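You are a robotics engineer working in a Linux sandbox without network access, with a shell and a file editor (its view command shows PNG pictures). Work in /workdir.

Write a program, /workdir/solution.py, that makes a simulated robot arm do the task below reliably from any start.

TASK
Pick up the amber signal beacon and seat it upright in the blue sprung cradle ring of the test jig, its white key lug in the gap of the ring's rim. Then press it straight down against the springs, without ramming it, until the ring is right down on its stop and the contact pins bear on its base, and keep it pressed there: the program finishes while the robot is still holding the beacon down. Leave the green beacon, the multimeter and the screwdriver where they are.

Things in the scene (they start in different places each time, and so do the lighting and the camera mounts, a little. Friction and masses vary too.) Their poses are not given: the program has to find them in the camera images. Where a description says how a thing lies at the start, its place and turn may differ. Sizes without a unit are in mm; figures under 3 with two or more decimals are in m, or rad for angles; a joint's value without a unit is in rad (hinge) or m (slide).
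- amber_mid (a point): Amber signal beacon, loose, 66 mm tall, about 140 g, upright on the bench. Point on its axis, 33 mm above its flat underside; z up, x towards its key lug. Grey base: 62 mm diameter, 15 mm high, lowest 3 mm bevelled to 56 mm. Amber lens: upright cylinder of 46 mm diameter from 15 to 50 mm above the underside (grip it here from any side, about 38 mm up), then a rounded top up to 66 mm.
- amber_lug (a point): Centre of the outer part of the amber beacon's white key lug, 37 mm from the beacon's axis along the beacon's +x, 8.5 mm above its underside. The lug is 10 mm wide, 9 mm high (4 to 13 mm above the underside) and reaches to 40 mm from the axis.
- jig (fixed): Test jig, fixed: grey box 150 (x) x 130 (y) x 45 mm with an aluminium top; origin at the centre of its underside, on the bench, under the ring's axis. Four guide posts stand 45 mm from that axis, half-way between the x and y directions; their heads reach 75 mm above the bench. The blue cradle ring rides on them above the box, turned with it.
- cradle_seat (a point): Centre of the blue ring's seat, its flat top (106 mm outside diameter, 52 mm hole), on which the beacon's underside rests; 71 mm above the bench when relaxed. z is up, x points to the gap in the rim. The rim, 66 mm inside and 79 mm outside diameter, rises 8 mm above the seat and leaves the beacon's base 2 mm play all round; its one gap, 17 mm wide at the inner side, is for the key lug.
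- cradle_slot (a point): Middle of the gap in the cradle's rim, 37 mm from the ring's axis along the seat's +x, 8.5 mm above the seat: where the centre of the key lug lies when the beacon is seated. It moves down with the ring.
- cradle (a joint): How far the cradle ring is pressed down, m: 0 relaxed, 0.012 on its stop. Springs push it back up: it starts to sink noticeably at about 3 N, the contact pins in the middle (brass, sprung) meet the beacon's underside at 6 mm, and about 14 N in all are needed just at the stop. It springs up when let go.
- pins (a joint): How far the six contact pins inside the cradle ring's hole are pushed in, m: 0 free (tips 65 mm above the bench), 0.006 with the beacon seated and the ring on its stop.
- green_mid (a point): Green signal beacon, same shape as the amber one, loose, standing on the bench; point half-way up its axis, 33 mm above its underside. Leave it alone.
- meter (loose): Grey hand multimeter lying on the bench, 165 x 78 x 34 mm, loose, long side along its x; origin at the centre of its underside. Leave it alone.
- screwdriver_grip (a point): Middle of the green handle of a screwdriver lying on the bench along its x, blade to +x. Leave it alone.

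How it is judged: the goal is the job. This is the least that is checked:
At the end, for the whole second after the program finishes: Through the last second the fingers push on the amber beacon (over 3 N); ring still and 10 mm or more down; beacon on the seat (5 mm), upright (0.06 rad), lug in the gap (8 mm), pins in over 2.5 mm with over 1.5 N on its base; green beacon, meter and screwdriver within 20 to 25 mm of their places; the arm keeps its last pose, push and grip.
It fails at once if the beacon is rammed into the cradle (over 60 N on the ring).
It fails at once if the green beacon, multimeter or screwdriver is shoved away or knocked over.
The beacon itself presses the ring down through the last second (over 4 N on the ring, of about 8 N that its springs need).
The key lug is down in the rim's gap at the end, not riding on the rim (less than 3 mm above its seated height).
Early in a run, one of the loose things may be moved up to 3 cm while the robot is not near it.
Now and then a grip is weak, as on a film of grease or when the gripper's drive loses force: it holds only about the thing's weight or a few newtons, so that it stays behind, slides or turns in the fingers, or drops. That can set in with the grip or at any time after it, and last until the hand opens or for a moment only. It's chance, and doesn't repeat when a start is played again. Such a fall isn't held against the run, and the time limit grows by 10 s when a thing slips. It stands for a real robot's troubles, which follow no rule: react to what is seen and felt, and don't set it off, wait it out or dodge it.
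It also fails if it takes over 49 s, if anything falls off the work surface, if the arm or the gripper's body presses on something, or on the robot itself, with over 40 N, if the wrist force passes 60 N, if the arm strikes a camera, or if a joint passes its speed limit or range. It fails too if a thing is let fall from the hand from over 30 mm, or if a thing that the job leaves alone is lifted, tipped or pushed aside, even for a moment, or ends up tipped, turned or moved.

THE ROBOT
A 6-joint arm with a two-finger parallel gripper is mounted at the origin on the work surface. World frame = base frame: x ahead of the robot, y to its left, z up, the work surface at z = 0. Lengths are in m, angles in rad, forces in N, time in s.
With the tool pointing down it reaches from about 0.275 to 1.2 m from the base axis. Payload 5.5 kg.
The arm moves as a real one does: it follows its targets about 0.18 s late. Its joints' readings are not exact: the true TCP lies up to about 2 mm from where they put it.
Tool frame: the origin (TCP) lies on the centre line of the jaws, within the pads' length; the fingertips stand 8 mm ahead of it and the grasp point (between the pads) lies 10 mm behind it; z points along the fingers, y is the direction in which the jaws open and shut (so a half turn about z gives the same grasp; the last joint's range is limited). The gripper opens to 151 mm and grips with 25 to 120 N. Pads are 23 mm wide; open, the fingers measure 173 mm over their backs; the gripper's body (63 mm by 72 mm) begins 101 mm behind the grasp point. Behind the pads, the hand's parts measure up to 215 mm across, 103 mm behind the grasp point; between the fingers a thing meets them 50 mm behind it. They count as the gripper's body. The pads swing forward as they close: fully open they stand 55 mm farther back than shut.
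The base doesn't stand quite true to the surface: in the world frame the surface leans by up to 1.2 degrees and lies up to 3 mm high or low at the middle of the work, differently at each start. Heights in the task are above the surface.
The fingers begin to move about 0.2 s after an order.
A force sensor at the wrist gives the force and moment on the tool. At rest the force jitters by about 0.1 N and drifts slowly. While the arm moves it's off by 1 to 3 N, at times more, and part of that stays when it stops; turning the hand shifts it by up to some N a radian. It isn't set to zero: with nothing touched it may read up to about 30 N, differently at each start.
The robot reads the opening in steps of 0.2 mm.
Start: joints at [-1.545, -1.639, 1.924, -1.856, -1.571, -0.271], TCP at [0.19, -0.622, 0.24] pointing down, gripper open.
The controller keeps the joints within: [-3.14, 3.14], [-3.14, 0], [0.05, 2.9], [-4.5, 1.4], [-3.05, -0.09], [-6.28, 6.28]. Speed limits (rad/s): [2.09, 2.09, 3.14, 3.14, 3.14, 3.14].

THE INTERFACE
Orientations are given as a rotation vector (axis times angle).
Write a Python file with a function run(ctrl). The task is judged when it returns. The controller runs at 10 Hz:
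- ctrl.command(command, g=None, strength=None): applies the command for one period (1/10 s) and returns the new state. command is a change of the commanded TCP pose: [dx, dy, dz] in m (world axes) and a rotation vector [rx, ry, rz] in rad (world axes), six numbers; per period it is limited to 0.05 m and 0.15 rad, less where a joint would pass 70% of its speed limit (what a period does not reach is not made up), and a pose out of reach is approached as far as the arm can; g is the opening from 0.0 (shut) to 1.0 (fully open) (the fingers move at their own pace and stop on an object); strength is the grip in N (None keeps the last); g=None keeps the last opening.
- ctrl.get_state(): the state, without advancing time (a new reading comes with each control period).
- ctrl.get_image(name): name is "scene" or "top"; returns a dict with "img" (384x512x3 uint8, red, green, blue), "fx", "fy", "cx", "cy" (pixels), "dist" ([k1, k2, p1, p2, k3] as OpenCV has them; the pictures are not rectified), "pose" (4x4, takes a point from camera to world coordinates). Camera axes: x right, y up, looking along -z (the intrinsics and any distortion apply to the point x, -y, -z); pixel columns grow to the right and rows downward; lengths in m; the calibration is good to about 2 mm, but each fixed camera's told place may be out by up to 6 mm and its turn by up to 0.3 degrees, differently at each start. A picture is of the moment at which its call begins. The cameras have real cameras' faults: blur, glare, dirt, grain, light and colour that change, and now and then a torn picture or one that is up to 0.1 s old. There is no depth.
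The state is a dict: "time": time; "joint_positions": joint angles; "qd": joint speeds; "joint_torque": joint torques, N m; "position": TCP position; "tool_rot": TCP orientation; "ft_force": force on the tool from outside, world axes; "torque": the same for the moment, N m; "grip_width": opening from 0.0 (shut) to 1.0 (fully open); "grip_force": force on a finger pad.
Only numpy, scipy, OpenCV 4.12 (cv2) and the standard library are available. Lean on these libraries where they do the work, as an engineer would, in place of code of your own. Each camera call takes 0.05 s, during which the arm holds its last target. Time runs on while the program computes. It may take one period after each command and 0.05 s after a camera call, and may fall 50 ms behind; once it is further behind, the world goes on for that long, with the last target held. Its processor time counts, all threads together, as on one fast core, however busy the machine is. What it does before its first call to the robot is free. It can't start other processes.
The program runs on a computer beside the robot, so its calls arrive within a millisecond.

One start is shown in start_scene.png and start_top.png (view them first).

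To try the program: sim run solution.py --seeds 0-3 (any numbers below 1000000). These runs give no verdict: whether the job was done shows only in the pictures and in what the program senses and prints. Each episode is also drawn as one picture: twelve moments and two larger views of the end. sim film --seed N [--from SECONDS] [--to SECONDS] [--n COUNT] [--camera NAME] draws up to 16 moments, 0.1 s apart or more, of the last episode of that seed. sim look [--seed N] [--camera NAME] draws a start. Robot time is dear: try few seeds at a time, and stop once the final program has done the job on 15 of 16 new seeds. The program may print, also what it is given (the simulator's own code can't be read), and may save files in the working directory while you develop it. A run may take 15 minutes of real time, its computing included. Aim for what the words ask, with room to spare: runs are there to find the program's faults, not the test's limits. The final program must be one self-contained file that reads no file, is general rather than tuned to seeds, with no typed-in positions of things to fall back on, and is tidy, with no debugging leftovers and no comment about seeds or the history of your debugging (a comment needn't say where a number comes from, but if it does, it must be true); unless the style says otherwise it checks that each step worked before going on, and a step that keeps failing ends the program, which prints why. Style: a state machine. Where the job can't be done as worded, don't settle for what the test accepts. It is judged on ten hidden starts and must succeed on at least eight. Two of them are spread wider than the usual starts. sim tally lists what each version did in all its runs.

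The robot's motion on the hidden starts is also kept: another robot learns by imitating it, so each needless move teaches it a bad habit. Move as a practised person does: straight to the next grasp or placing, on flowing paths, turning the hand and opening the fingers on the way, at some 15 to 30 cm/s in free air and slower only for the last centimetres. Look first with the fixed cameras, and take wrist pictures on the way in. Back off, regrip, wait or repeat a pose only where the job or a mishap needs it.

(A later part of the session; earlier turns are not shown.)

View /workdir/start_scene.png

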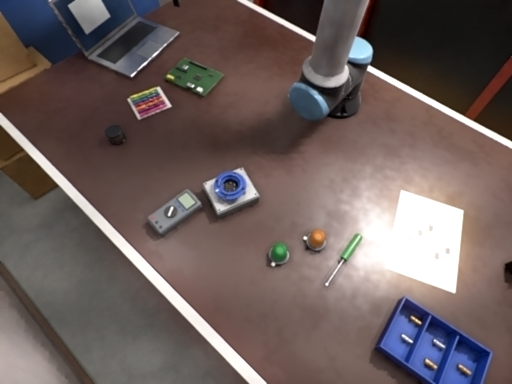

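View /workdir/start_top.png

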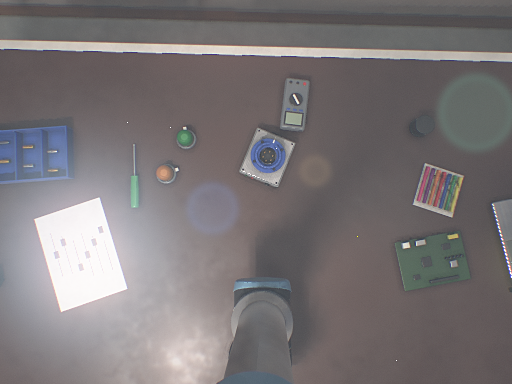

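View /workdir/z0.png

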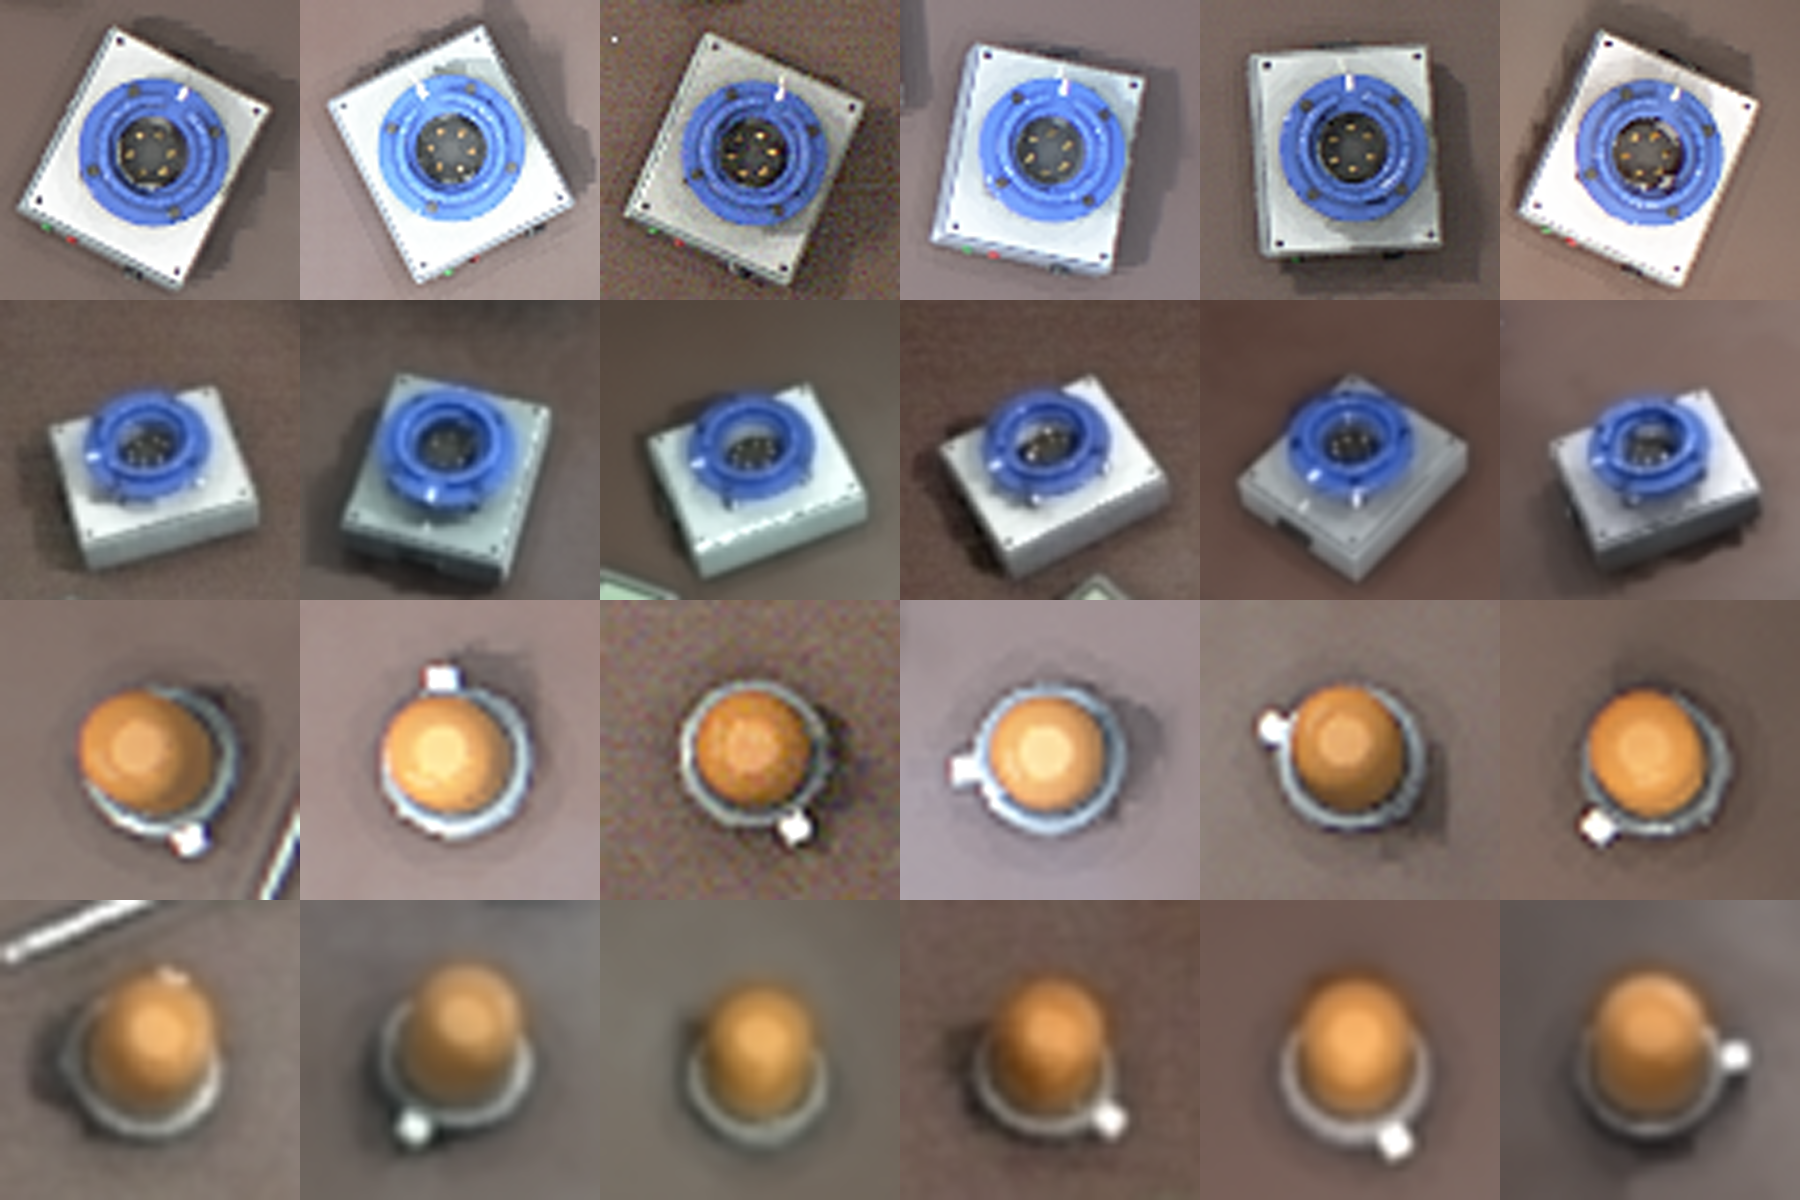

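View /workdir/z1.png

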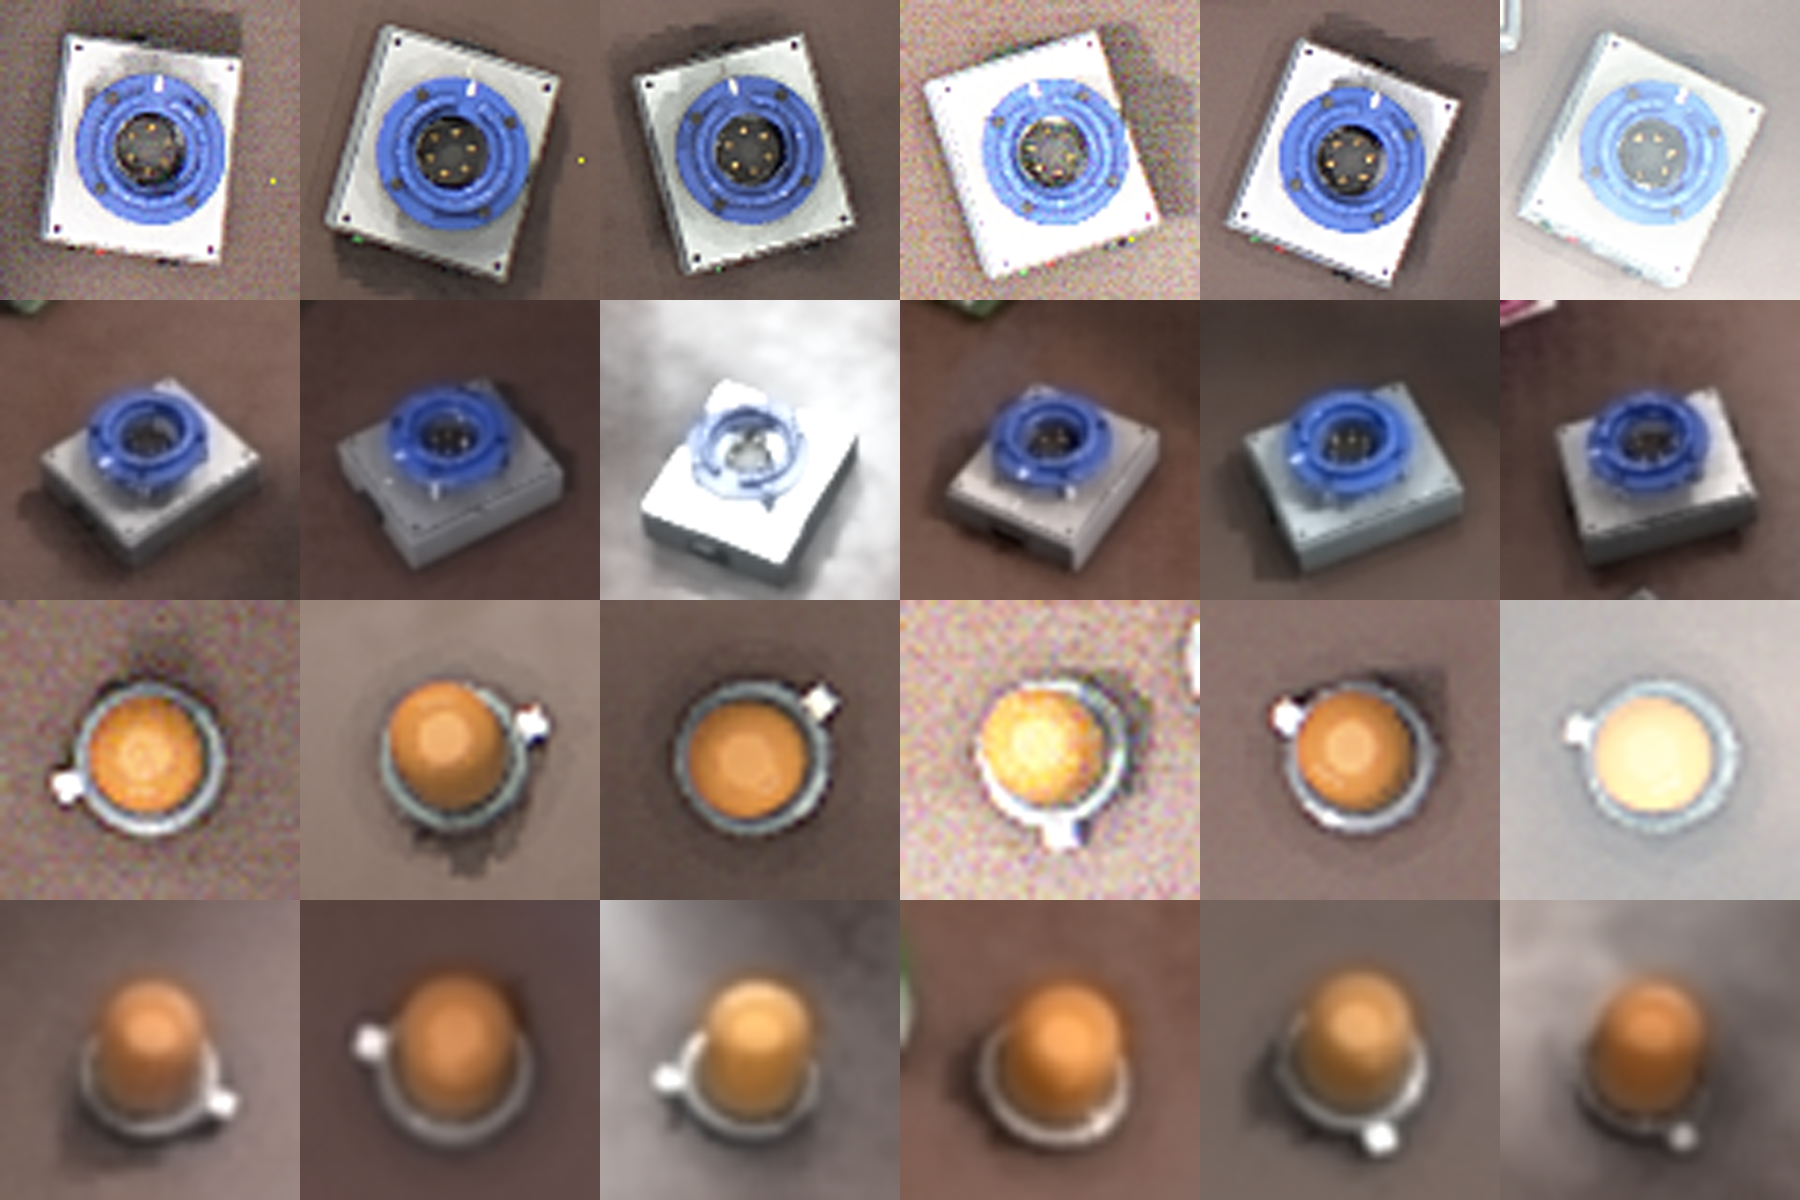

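```bash
cd /workdir; sim look --seed 1; sim film --help; sim look --seed 1 --camera foo; ls -la pics; python3 -c "
import cv2,glob
for f in glob.glob('pics/*'): print(f,cv2.imread(f).shape)"
```

```text
picture: /workdir/pics/look_1.png
usage: sim film [-h] [--seed SEED] [--from START] [--to STOP] [--n N]
                [--camera CAMERA]

options:
  -h, --help       show this help message and exit
  --seed SEED
  --from START
  --to STOP
  --n N
  --camera CAMERA
total 236
drwxr-xr-x 2 agent agent   4096 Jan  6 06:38 .
drwxr-xr-x 4 agent agent   4096 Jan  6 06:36 ..
-rw-r--r-- 1 agent agent 232262 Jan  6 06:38 look_1.png
pics/look_1.png (384, 512, 3)
refused: cameras: scene, top
```

```bash
cd /workdir; cat > vis.py <<'E'
import numpy as np, cv2
from scipy.optimize import least_squares
from scipy.spatial.transform import Rotation as Rot
cv2.setNumThreads(1)

class View:
    def __init__(s, shot, img=None):
        s.img=(shot['img'] if img is None else img).astype(np.float32)
        s.f=np.array([shot['fx'],shot['fy']]); s.c=np.array([shot['cx'],shot['cy']])
        s.dist=np.asarray(shot['dist'],float); P=np.asarray(shot['pose'])
        s.R=P[:3,:3]*[1,-1,-1]; s.eye=P[:3,3]
    def project(s,p):
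        q=(np.asarray(p)-s.eye)@s.R
        n=q[...,:2]/q[...,2:]
        r2=(n*n).sum(-1,keepdims=True); k1,k2,_,_,k3=s.dist
        return n*(1+r2*(k1+r2*(k2+r2*k3)))*s.f+s.c

def lathe(*prof,n=24):
    a=np.arange(n)*2*np.pi/n
    k=2/(1+np.cos(np.pi/n))
    return np.vstack([np.c_[k*r*np.cos(a),k*r*np.sin(a),np.full(n,z)] for r,z in prof])*1e-3
def box(x,y,z):
    return np.array([[a,b,c] for a in x for b in y for c in z])*1e-3
def cover(px,poly,blur):
    h=cv2.convexHull(poly.astype(np.float32))[:,0]
    e=np.roll(h,-1,0)-h
    n=np.c_[e[:,1],-e[:,0]]/(np.hypot(*e.T)[:,None]+1e-9)
    d=(n@px.T-(n*h).sum(1)[:,None]).max(0)
    return .5-.5*np.tanh(d*np.float32(.85/blur))

def beacon(view,p,yaw,dome=((23,50),(21.5,56),(17,62),(10,66))):
    lug=[(box((30,40),(-5,5),(4,13)),0)]
    base=[(lathe((28,0),(31,3),(31,15)),1),(lathe((31,15)),1),(lathe((26,15)),0)]
    lens=[(lathe((23,15),*dome),2),(lathe(dome[-1]),0)]
    d=view.eye-p
    front=d[0]*np.cos(yaw)+d[1]*np.sin(yaw)>0
    return (base+lug if front else lug+base)+lens
def jig(view,p,yaw,th=6):
    return [(box((-75,75),(-65,65),(0,45)),1),(box((-75,75),(-65,65),(45,)),2),
      (lathe((53,71-th),(53,71),n=32),1),(lathe((53,71),n=32),1),(lathe((39.5,71),(39.5,79)),1),(lathe((39.5,79)),1),(lathe((33,79)),1),(lathe((26,71)),2),(box((41,52),(-2,2),(71,)),0)]

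class Patch:
    def __init__(s,view,centre,rad,blur):
        s.view=view;s.blur=blur
        c=view.project(centre); r=rad*view.f[0]/((centre-view.eye)@view.R[:,2])
        R=int(r)+1; s.o=np.round(c)
        v,u=np.mgrid[-R:R+1,-R:R+1]
        m=(u*u+v*v<=r*r); s.m=m
        s.px=np.c_[u[m],v[m]].astype(np.float32)
        s.y=view.img[np.clip(v[m]+int(s.o[1]),0,383),np.clip(u[m]+int(s.o[0]),0,511)]
        a,b=(s.px/r).T
        s.basis=np.array([np.ones_like(a),a,b,a*a,a*b,b*b],np.float32)
        s.w=np.ones(len(a),np.float32)
    def resid(s,parts,p,yaw):
        Rm=Rot.from_euler('z',yaw).as_matrix()
        free=np.ones(len(s.px),np.float32); cols=[]
        for pts,o in parts[::-1]:
            c=cover(s.px,s.view.project(pts@Rm.T+p)-s.o,s.blur)
            c=np.minimum(c,free) if False else c*free
            cols.append(c*s.basis[:(1,3,6)[o]]); free=free-c
        cols.append(free*s.basis)
        A=np.vstack(cols).astype(float); Aw=A*s.w
        G=Aw@A.T; C=np.linalg.solve(G+1e-3*np.eye(len(G)),Aw@s.y)
        s.pred=A.T@C
        return s.y-s.pred
    def fit(s,model,p,yaw,it=6):
        x=np.array([p[0],p[1],yaw]); z=p[2]
        steps=np.array([3e-4,3e-4,.01])
        parts=model(s.view,p,yaw)
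        f=lambda x:s.resid(parts,np.array([x[0],x[1],z]),x[2])
        for i in range(it):
            r=f(x); e=(r*r).sum(1); s.w=(1/(1+e/(6*np.median(e)+30))).astype(np.float32)
            r=f(x); sw=np.sqrt(s.w)[:,None]
            J=np.array([((f(x+d)-r)*sw).ravel() for d in np.diag(steps)]).T
            dx=-np.linalg.lstsq(J,(r*sw).ravel(),rcond=None)[0]
            x=x+np.clip(dx*1.3,-10,10)*steps
        s.cost=(f(x)**2).mean()
        return np.array([x[0],x[1],z]),x[2]
    def pic(s):
        o=[]
        for y in (s.y,s.pred,128+2*(s.y-s.pred)):
            im=np.zeros(s.m.shape+(3,));im[s.m]=y
            o.append(cv2.resize(np.clip(im,0,255).astype(np.uint8),(150,150),interpolation=cv2.INTER_NEAREST))
        return np.vstack(o)

CELL=.003
GX,GY=np.meshgrid(np.arange(.2,.9,CELL),np.arange(-.5,.55,CELL),indexing='ij')
def plan(view,z):
    m=view.project(np.dstack([GX,GY,np.full_like(GX,z)])).astype(np.float32)
    return cv2.remap(view.img,m,None,cv2.INTER_LINEAR,borderMode=cv2.BORDER_REPLICATE)
KINDS={'amber':(.04,(1,-.1,-.9),0,.025),'green':(.04,(-.7,1,-.3),0,.025),'ring':(.071,(-.8,-.2,1),.026,.053)}
def score(view,kind):
    z,col,r0,r1=KINDS[kind]
    ch=plan(view,z)@np.float32(col)
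    n=int((r1+.02)/CELL); r=np.hypot(*np.mgrid[-n:n+1,-n:n+1])*CELL
    t=cv2.GaussianBlur(((r>=r0)&(r<=r1)).astype(np.float32),(0,0),1)
    t-=t.mean(); t/=np.linalg.norm(t)
    num=cv2.filter2D(ch,-1,t)
    var=cv2.blur(ch*ch,t.shape)-cv2.blur(ch,t.shape)**2
    return num/np.sqrt((np.maximum(var,0)+8**2)*t.size)
def find(views,kind):
    S=[score(v,kind) for v in views]
    tot=sum(cv2.dilate(s,np.ones((7,7))) for s in S)
    i,j=np.unravel_index(cv2.blur(tot,(5,5)).argmax(),tot.shape)
    out=[]
    for s in S:
        w=s[i-6:i+7,j-6:j+7];a,b=np.unravel_index(w.argmax(),w.shape)
        out.append((np.array([GX[i-6+a,0],GY[0,j-6+b],0]),w.max()))
    t2=tot.copy();t2[max(i-15,0):i+15,max(j-15,0):j+15]=0
    return out,tot.max(),t2.max()
E
cat > t1.py <<'E'
from vis import *
import pickle,time
np.set_printoptions(precision=1,suppress=True)
rows=[]
for k in range(12):
    d=pickle.load(open(f'd/cap{k}.pkl','rb'))
    V=[View(d[n][0],np.mean([x['img'] for x in d[n][:2]],0)) for n in('top','scene')]
    col=[]
    for kind in ('amber','green','ring'):
        t=time.time();o,a,b=find(V,kind);t1=time.time()-t
        res=[]
        for v,(p,sc),bl in zip(V,o,(.55,.9)):
            model=jig if kind=='ring' else beacon
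            P=Patch(v,p+[0,0,.04 if kind=='ring' else .025],.115 if kind=='ring' else .055,bl)
            ys=np.arange(0,6.28,.2); c=[(P.resid(model(v,p,y),p,y)**2).mean() for y in ys]
            if v is V[0]: y0=ys[np.argmin(c)]
            q,y=P.fit(model,p,y0); y0=y
            res.append((q,y,sc))
            if kind!='green':col.append(P.pic())
        print(k,kind,'%.2f %.2f | %.2f %.2f'%(a,b,res[0][2],res[1][2]),res[0][0][:2]*1e3,(res[1][0]-res[0][0])[:2]*1e3,np.degrees([res[0][1],res[1][1]-res[0][1]]),'%.3f %.3f'%(t1,time.time()-t))
    rows.append(np.vstack(col))
cv2.imwrite('f.png',np.hstack(rows)[...,::-1])
E
OMP_NUM_THREADS=1 python3 t1.py
```

View /workdir/f.png

```text
0 amber 1.81 1.47 | 0.89 0.92 [626.1 346.1] [-21.2  -5.5] [199.   5.] 0.052 0.236
0 green 1.80 1.21 | 0.92 0.88 [486.4 193.5] [-15.   -3.8] [321.2  -2.6] 0.039 0.206
0 ring 1.84 0.96 | 0.93 0.91 [ 568.7 -139. ] [-11.7  -3.5] [332.3   0.2] 0.042 0.512
1 amber 1.78 1.60 | 0.87 0.91 [562.3 263.4] [ 9.2 -7. ] [10.7 -0.1] 0.037 0.211
1 green 1.80 1.18 | 0.94 0.86 [442.3 225.7] [ 7.8 -8.2] [8.5 0.3] 0.036 0.205
1 ring 1.85 0.94 | 0.93 0.92 [529.3  42.1] [ 9.8 -2.9] [205.7   0.7] 0.041 0.533
2 amber 1.75 1.56 | 0.84 0.91 [546.5 105.1] [-5.9  6.9] [210.4   5.2] 0.035 0.171
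2 green 1.80 1.30 | 0.92 0.89 [494.4 227.1] [-7.   5.3] [330.3  -3.2] 0.035 0.171
2 ring 1.83 0.85 | 0.92 0.91 [ 577.4 -127.1] [-1.5  9.8] [336.3   0.5] 0.038 0.426
3 amber 1.75 1.57 | 0.84 0.91 [533.  121.6] [ 1.1 -3.3] [96.2  4. ] 0.037 0.175
3 green 1.84 1.17 | 0.93 0.91 [582.9 229.8] [-0.8 -2.5] [339.3  -2.1] 0.035 0.175
3 ring 1.83 0.93 | 0.92 0.91 [ 624.5 -202.9] [ 8.2 -3.1] [346.6   1.4] 0.040 0.425
4 amber 1.80 1.52 | 0.88 0.93 [677.8 139.5] [0.2 4.2] [68.4  1.4] 0.032 0.169
4 green 1.81 1.32 | 0.92 0.89 [473.3 180. ] [3. 5.] [ 9.8 -0.9] 0.035 0.170
4 ring 1.82 0.96 | 0.92 0.90 [ 516.8 -131.3] [ 9.1 10.8] [184.8   0.2] 0.037 0.410
5 amber 1.84 1.58 | 0.93 0.92 [658.7 188.2] [0.7 1.4] [139.3   6.2] 0.033 0.168
5 green 1.81 1.29 | 0.94 0.87 [499.7 185.3] [-1.7 -1.1] [347.   -1.4] 0.032 0.164
5 ring 1.80 0.89 | 0.91 0.89 [ 512.2 -202.8] [ 1.8 -3. ] [335.7   0.8] 0.037 0.401
6 amber 1.73 1.49 | 0.83 0.90 [529.2 106.7] [-0.4 -4.1] [109.4  -3.1] 0.033 0.167
6 green 1.82 1.14 | 0.94 0.89 [634.4 180.6] [7.4 3.1] [27.3 -0.2] 0.033 0.167
6 ring 1.80 0.84 | 0.91 0.89 [ 421.8 -182.6] [6.3 2.2] [172.9   1. ] 0.036 0.402
7 amber 1.81 1.48 | 0.89 0.92 [661.6 179.7] [-4.1  2.7] [298.2  -4.7] 0.033 0.170
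7 green 1.79 1.16 | 0.93 0.85 [438.3 208.4] [-4.7  4. ] [326.8  -2.1] 0.033 0.167
7 ring 1.83 0.89 | 0.93 0.90 [ 400.8 -151.7] [2.3 6.2] [345.1   1. ] 0.037 0.418
8 amber 1.77 1.20 | 0.88 0.89 [434.9 161.5] [6.2 1.8] [309.5  -8.4] 0.034 0.170
8 green 1.84 1.19 | 0.95 0.89 [594.3 169.9] [7.4 2.8] [339.   -7.8] 0.033 0.167
8 ring 1.67 0.93 | 0.92 0.75 [514.3 -75.7] [5.6 1. ] [196.1   0.1] 0.036 0.413
9 amber 1.64 1.39 | 0.72 0.92 [555.3 239.1] [-8.6 -0.2] [182.2   5.4] 0.032 0.167
9 green 1.82 1.13 | 0.92 0.90 [593.7 151.5] [-8.2  3.5] [339.9  -2.9] 0.031 0.165
9 ring 1.78 0.77 | 0.89 0.90 [ 454.3 -201.7] [-6.2  5. ] [196.1   1.5] 0.035 0.397
10 amber 1.79 1.60 | 0.88 0.92 [599.9 173.4] [-4.8  3.4] [62.  -4.4] 0.032 0.169
10 green 1.81 1.35 | 0.94 0.87 [462.3 199.2] [0.4 2.9] [355.   -0.3] 0.032 0.167
10 ring 1.84 0.89 | 0.93 0.91 [ 515.1 -143.4] [3.9 6.1] [160.1   0.4] 0.037 0.408
11 amber 1.71 1.38 | 0.81 0.90 [466.4 160.8] [6.3 0.8] [70.1  2.2] 0.033 0.171
11 green 1.81 1.14 | 0.92 0.89 [641.7 161.7] [ 6.3 -0.3] [11.1 -1.1] 0.036 0.171
11 ring 1.76 0.90 | 0.86 0.90 [ 544.8 -227.5] [ 8.  -2.2] [333.2   0.2] 0.036 0.398
```

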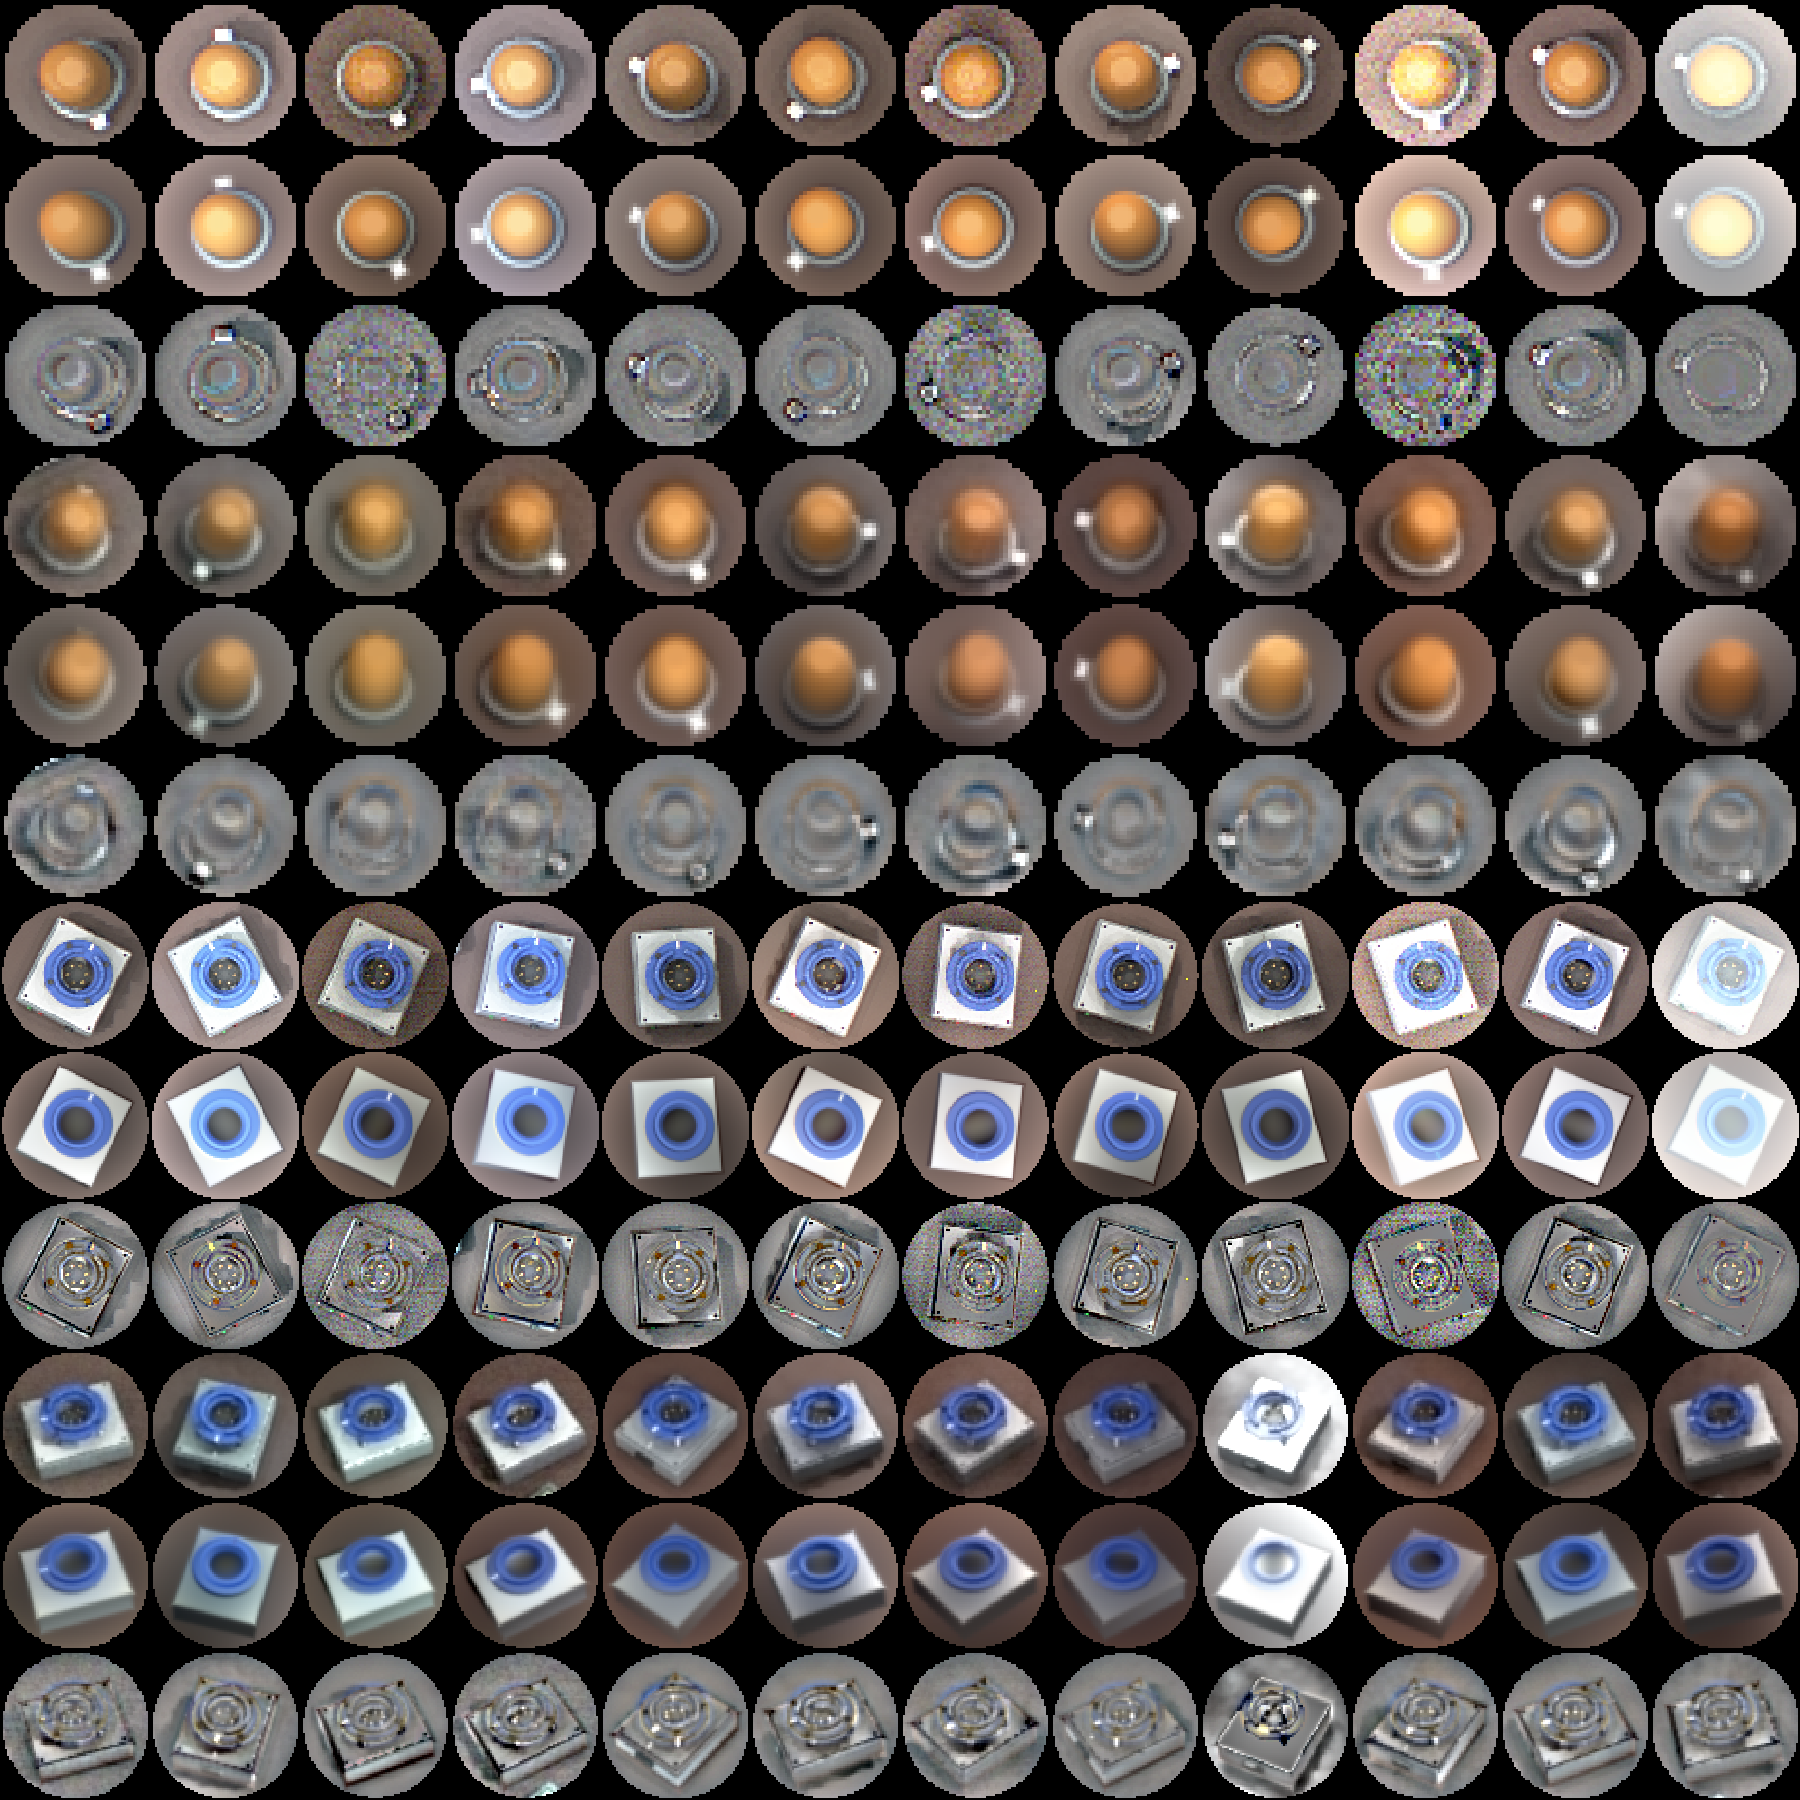

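```bash
cd /workdir; cp vis.py e1.py; cat >> e1.py <<'E'
import pickle,time
def wrap(a): return (a+np.pi)%(2*np.pi)-np.pi
def run(ctrl):
    log=[];ims=[]
    s=ctrl.get_state()
    V=[View(ctrl.get_image(n)) for n in('top','scene')]
    est={}
    for kind in('amber','ring'):
        o,a,b=find(V,kind);res=[]
        for v,(p,sc),bl in zip(V,o,(.55,.9)):
            model=jig if kind=='ring' else beacon
            P=Patch(v,p+[0,0,.04 if kind=='ring' else .025],.115 if kind=='ring' else .055,bl)
            if v is V[0]:
                ys=np.arange(-1,1,.2) if kind=='ring' else np.arange(0,6.28,.2); c=[(P.resid(model(v,p,y),p,y)**2).mean() for y in ys]; y0=ys[np.argmin(c)]
            res.append(P.fit(model,p,y0))
        est[kind]=((res[0][0]+res[1][0])/2,res[0][1]); print(kind,res)
    print('t',ctrl.get_state()['time'])
    R=Rot.from_rotvec(s['tool_rot']).as_matrix()
    cur=np.r_[s['position'],np.arctan2(R[1,0],R[0,0])]
    def step(t,g=None,tag='',pics=()):
        nonlocal cur
        d=t-cur; s=ctrl.command([*d[:3],0,0,d[3]],g,40 if g is not None else None); cur=t.copy()
        log.append(dict(s,cmd=cur.copy(),tag=tag))
        for n in pics: ims.append((n,tag,s,ctrl.get_image(n)))
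        return s
    def move(t,T,g=None,tag='',pics=()):
        a=cur.copy();n=int(T*10)
        for i in range(1,n+1):
            u=i/n; step(a+(t-a)*(3*u*u-2*u**3),g,tag,pics)
    A,ay=est['amber'];J,jy=est['ring']
    e=V[1].eye-J; py=np.arctan2(e[1],e[0])
    gy=py+wrap(ay-jy); gy=cur[3]+wrap(2*(gy-cur[3]-.6))/2+.6; py=gy-wrap(ay-jy)
    B=('top','scene')
    move(np.r_[A+[0,0,.12],gy],3.5,.5,'app',B)
    move(np.r_[A+[0,0,.030],gy],1,None,'down',B)
    move(cur,.5,None,'wait',B)
    move(cur,1.2,0.,'close',('scene',))
    move(np.r_[A+[0,0,.135],gy],1,None,'lift',B)
    move(cur,.6,None,'up',B)
    move(np.r_[J+[0,0,.135],py],3.2,None,'carry',('scene',))
    move(cur,.8,None,'hover',B)
    f0=ctrl.get_state()['ft_force']
    for i in range(60):
        s=step(cur-[0,0,.001,0],None,'ins',('scene',) if i%3==0 else ())
        if np.linalg.norm(s['ft_force']-f0)>20:break
    move(cur,1,None,'hold',('scene',))
    pickle.dump((est,log,ims),open('d/e1_%d.pkl'%(A[0]*1000),'wb')); print(A[0])
E
sim run e1.py --seeds 1-2; ls pics d
```

```text
seed 1: stopped at 8.76 s: the force at the wrist passed 60 N (8.76 s, 0.2 s of it while the program computed)
  peaks (forces smoothed over 0.04 s; joint_speed as a share of its limit): {'wrist_N': 62.71, 'joint_speed': 0.29}
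  printed:
    amber [(array([0.56225558, 0.26336209, 0.        ]), np.float64(0.18763463346367126)), (array([0.57144434, 0.25640969, 0.        ]), np.float64(0.1842281178034184))]
    ring [(array([0.5292777 , 0.04189564, 0.        ]), np.float64(0.4442590476524476)), (array([0.53904081, 0.03894961, 0.        ]), np.float64(0.4598410903274268))]
    t 0.3
seed 2: stopped at 28.29 s: the program stopped with an error, or used up its computing time (28.29 s, 0.14 s of it while the program computed)
  peaks (forces smoothed over 0.04 s; joint_speed as a share of its limit): {'wrist_N': 34.43, 'joint_speed': 0.28}
  printed:
    Traceback (most recent call last):
      File "/workdir/e1.py", line 157, in run
        pickle.dump((est,log,ims),open('d/e1_%d.pkl'%(A[0]*1000),'wb')); print(A[0])
        ~~~~~~~~~~~^^^^^^^^^^^^^^^^^^^^^^^^^^^^^^^^^^^^^^^^^^^^^^^^^^^^
    OSError: [Errno 27] File too large
    amber [(array([0.54654696, 0.10503817, 0.        ]), np.float64(3.6679898514586133)), (array([0.54050631, 0.11198168, 0.        ]), np.float64(3.7275063434698796))]
    ring [(array([ 0.57750954, -0.12652556,  0.        ]), np.float64(-0.4083023365827809)), (array([ 0.57593037, -0.11718068,  0.        ]), np.float64(-0.40294548009491177))]
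    t 0.2417
seed 1 drawn, picture: /workdir/pics/film_14_1.png
seed 2 drawn, picture: /workdir/pics/film_14_2.png
2 run
d:
cap0.pkl
cap1.pkl
cap10.pkl
cap11.pkl
cap2.pkl
cap3.pkl
cap4.pkl
cap5.pkl
cap6.pkl
cap7.pkl
cap8.pkl
cap9.pkl
e1_543.pkl

pics:
film_14_1.png
film_14_2.png
look_1.png
```

View /workdir/pics/film_14_1.png

View /workdir/pics/film_14_2.png

```bash
cd /workdir; ls -la d/e1*; sim film --seed 1 --from 7.4 --to 8.8 --n 12
```

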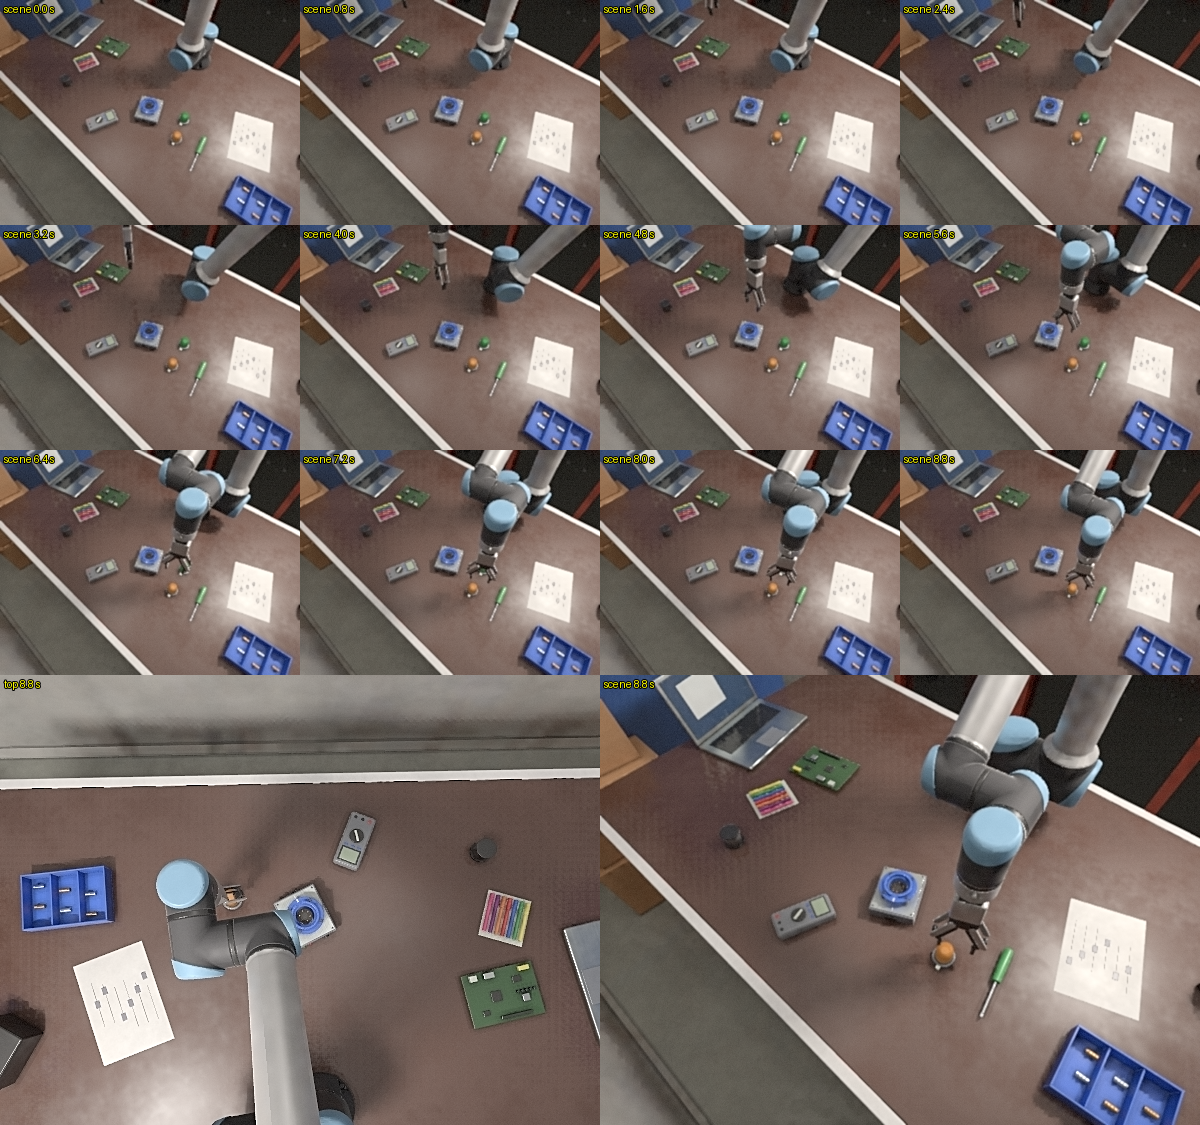

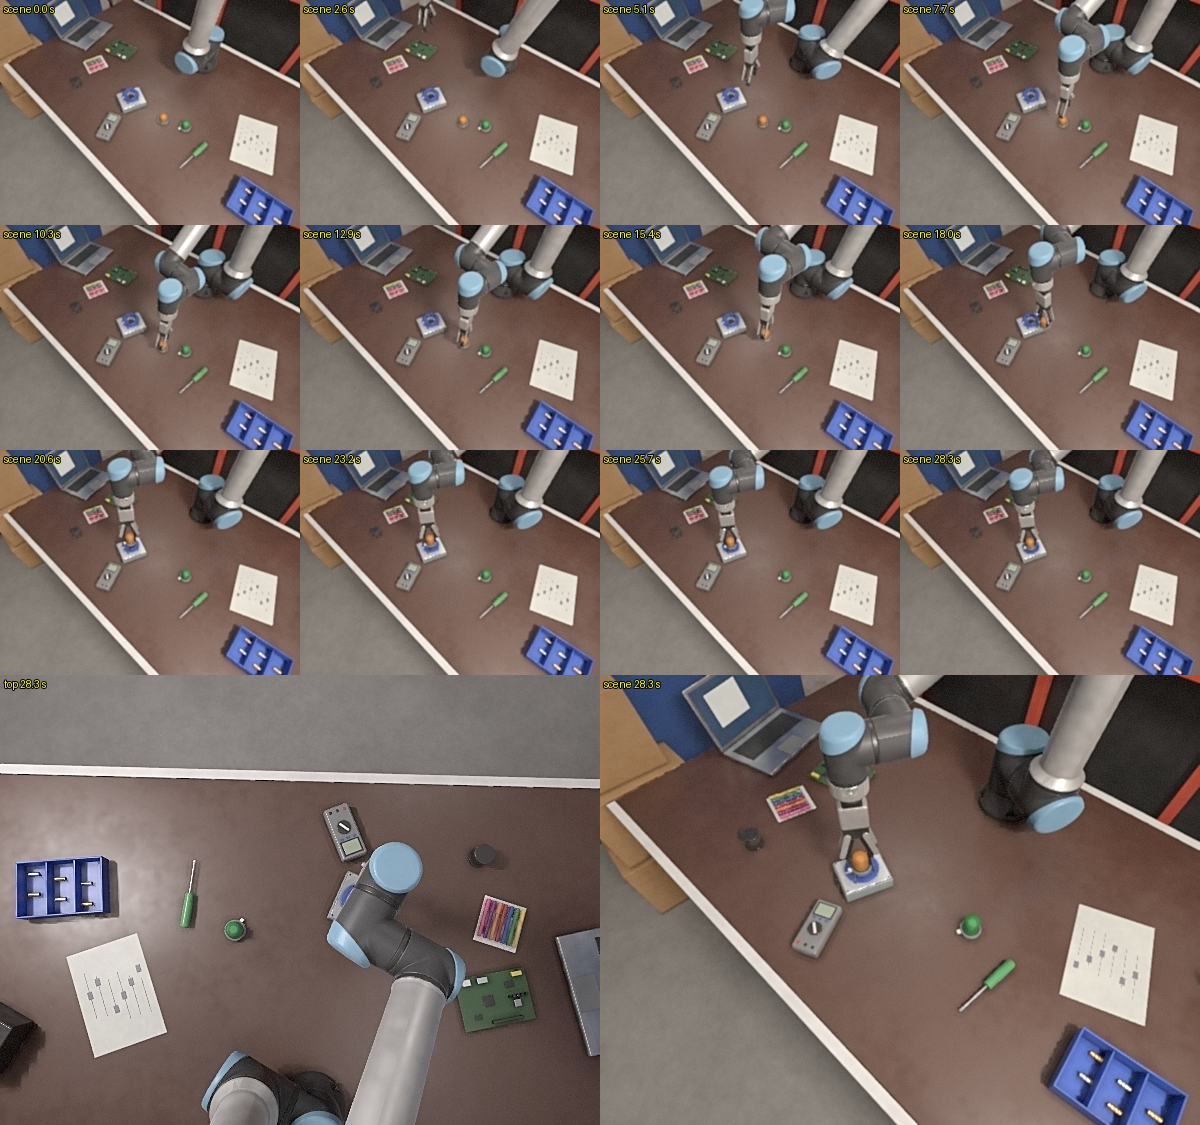

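```text
-rw-r--r-- 1 agent agent 67108864 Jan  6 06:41 d/e1_543.pkl
picture: /workdir/pics/part_0_1.png
```

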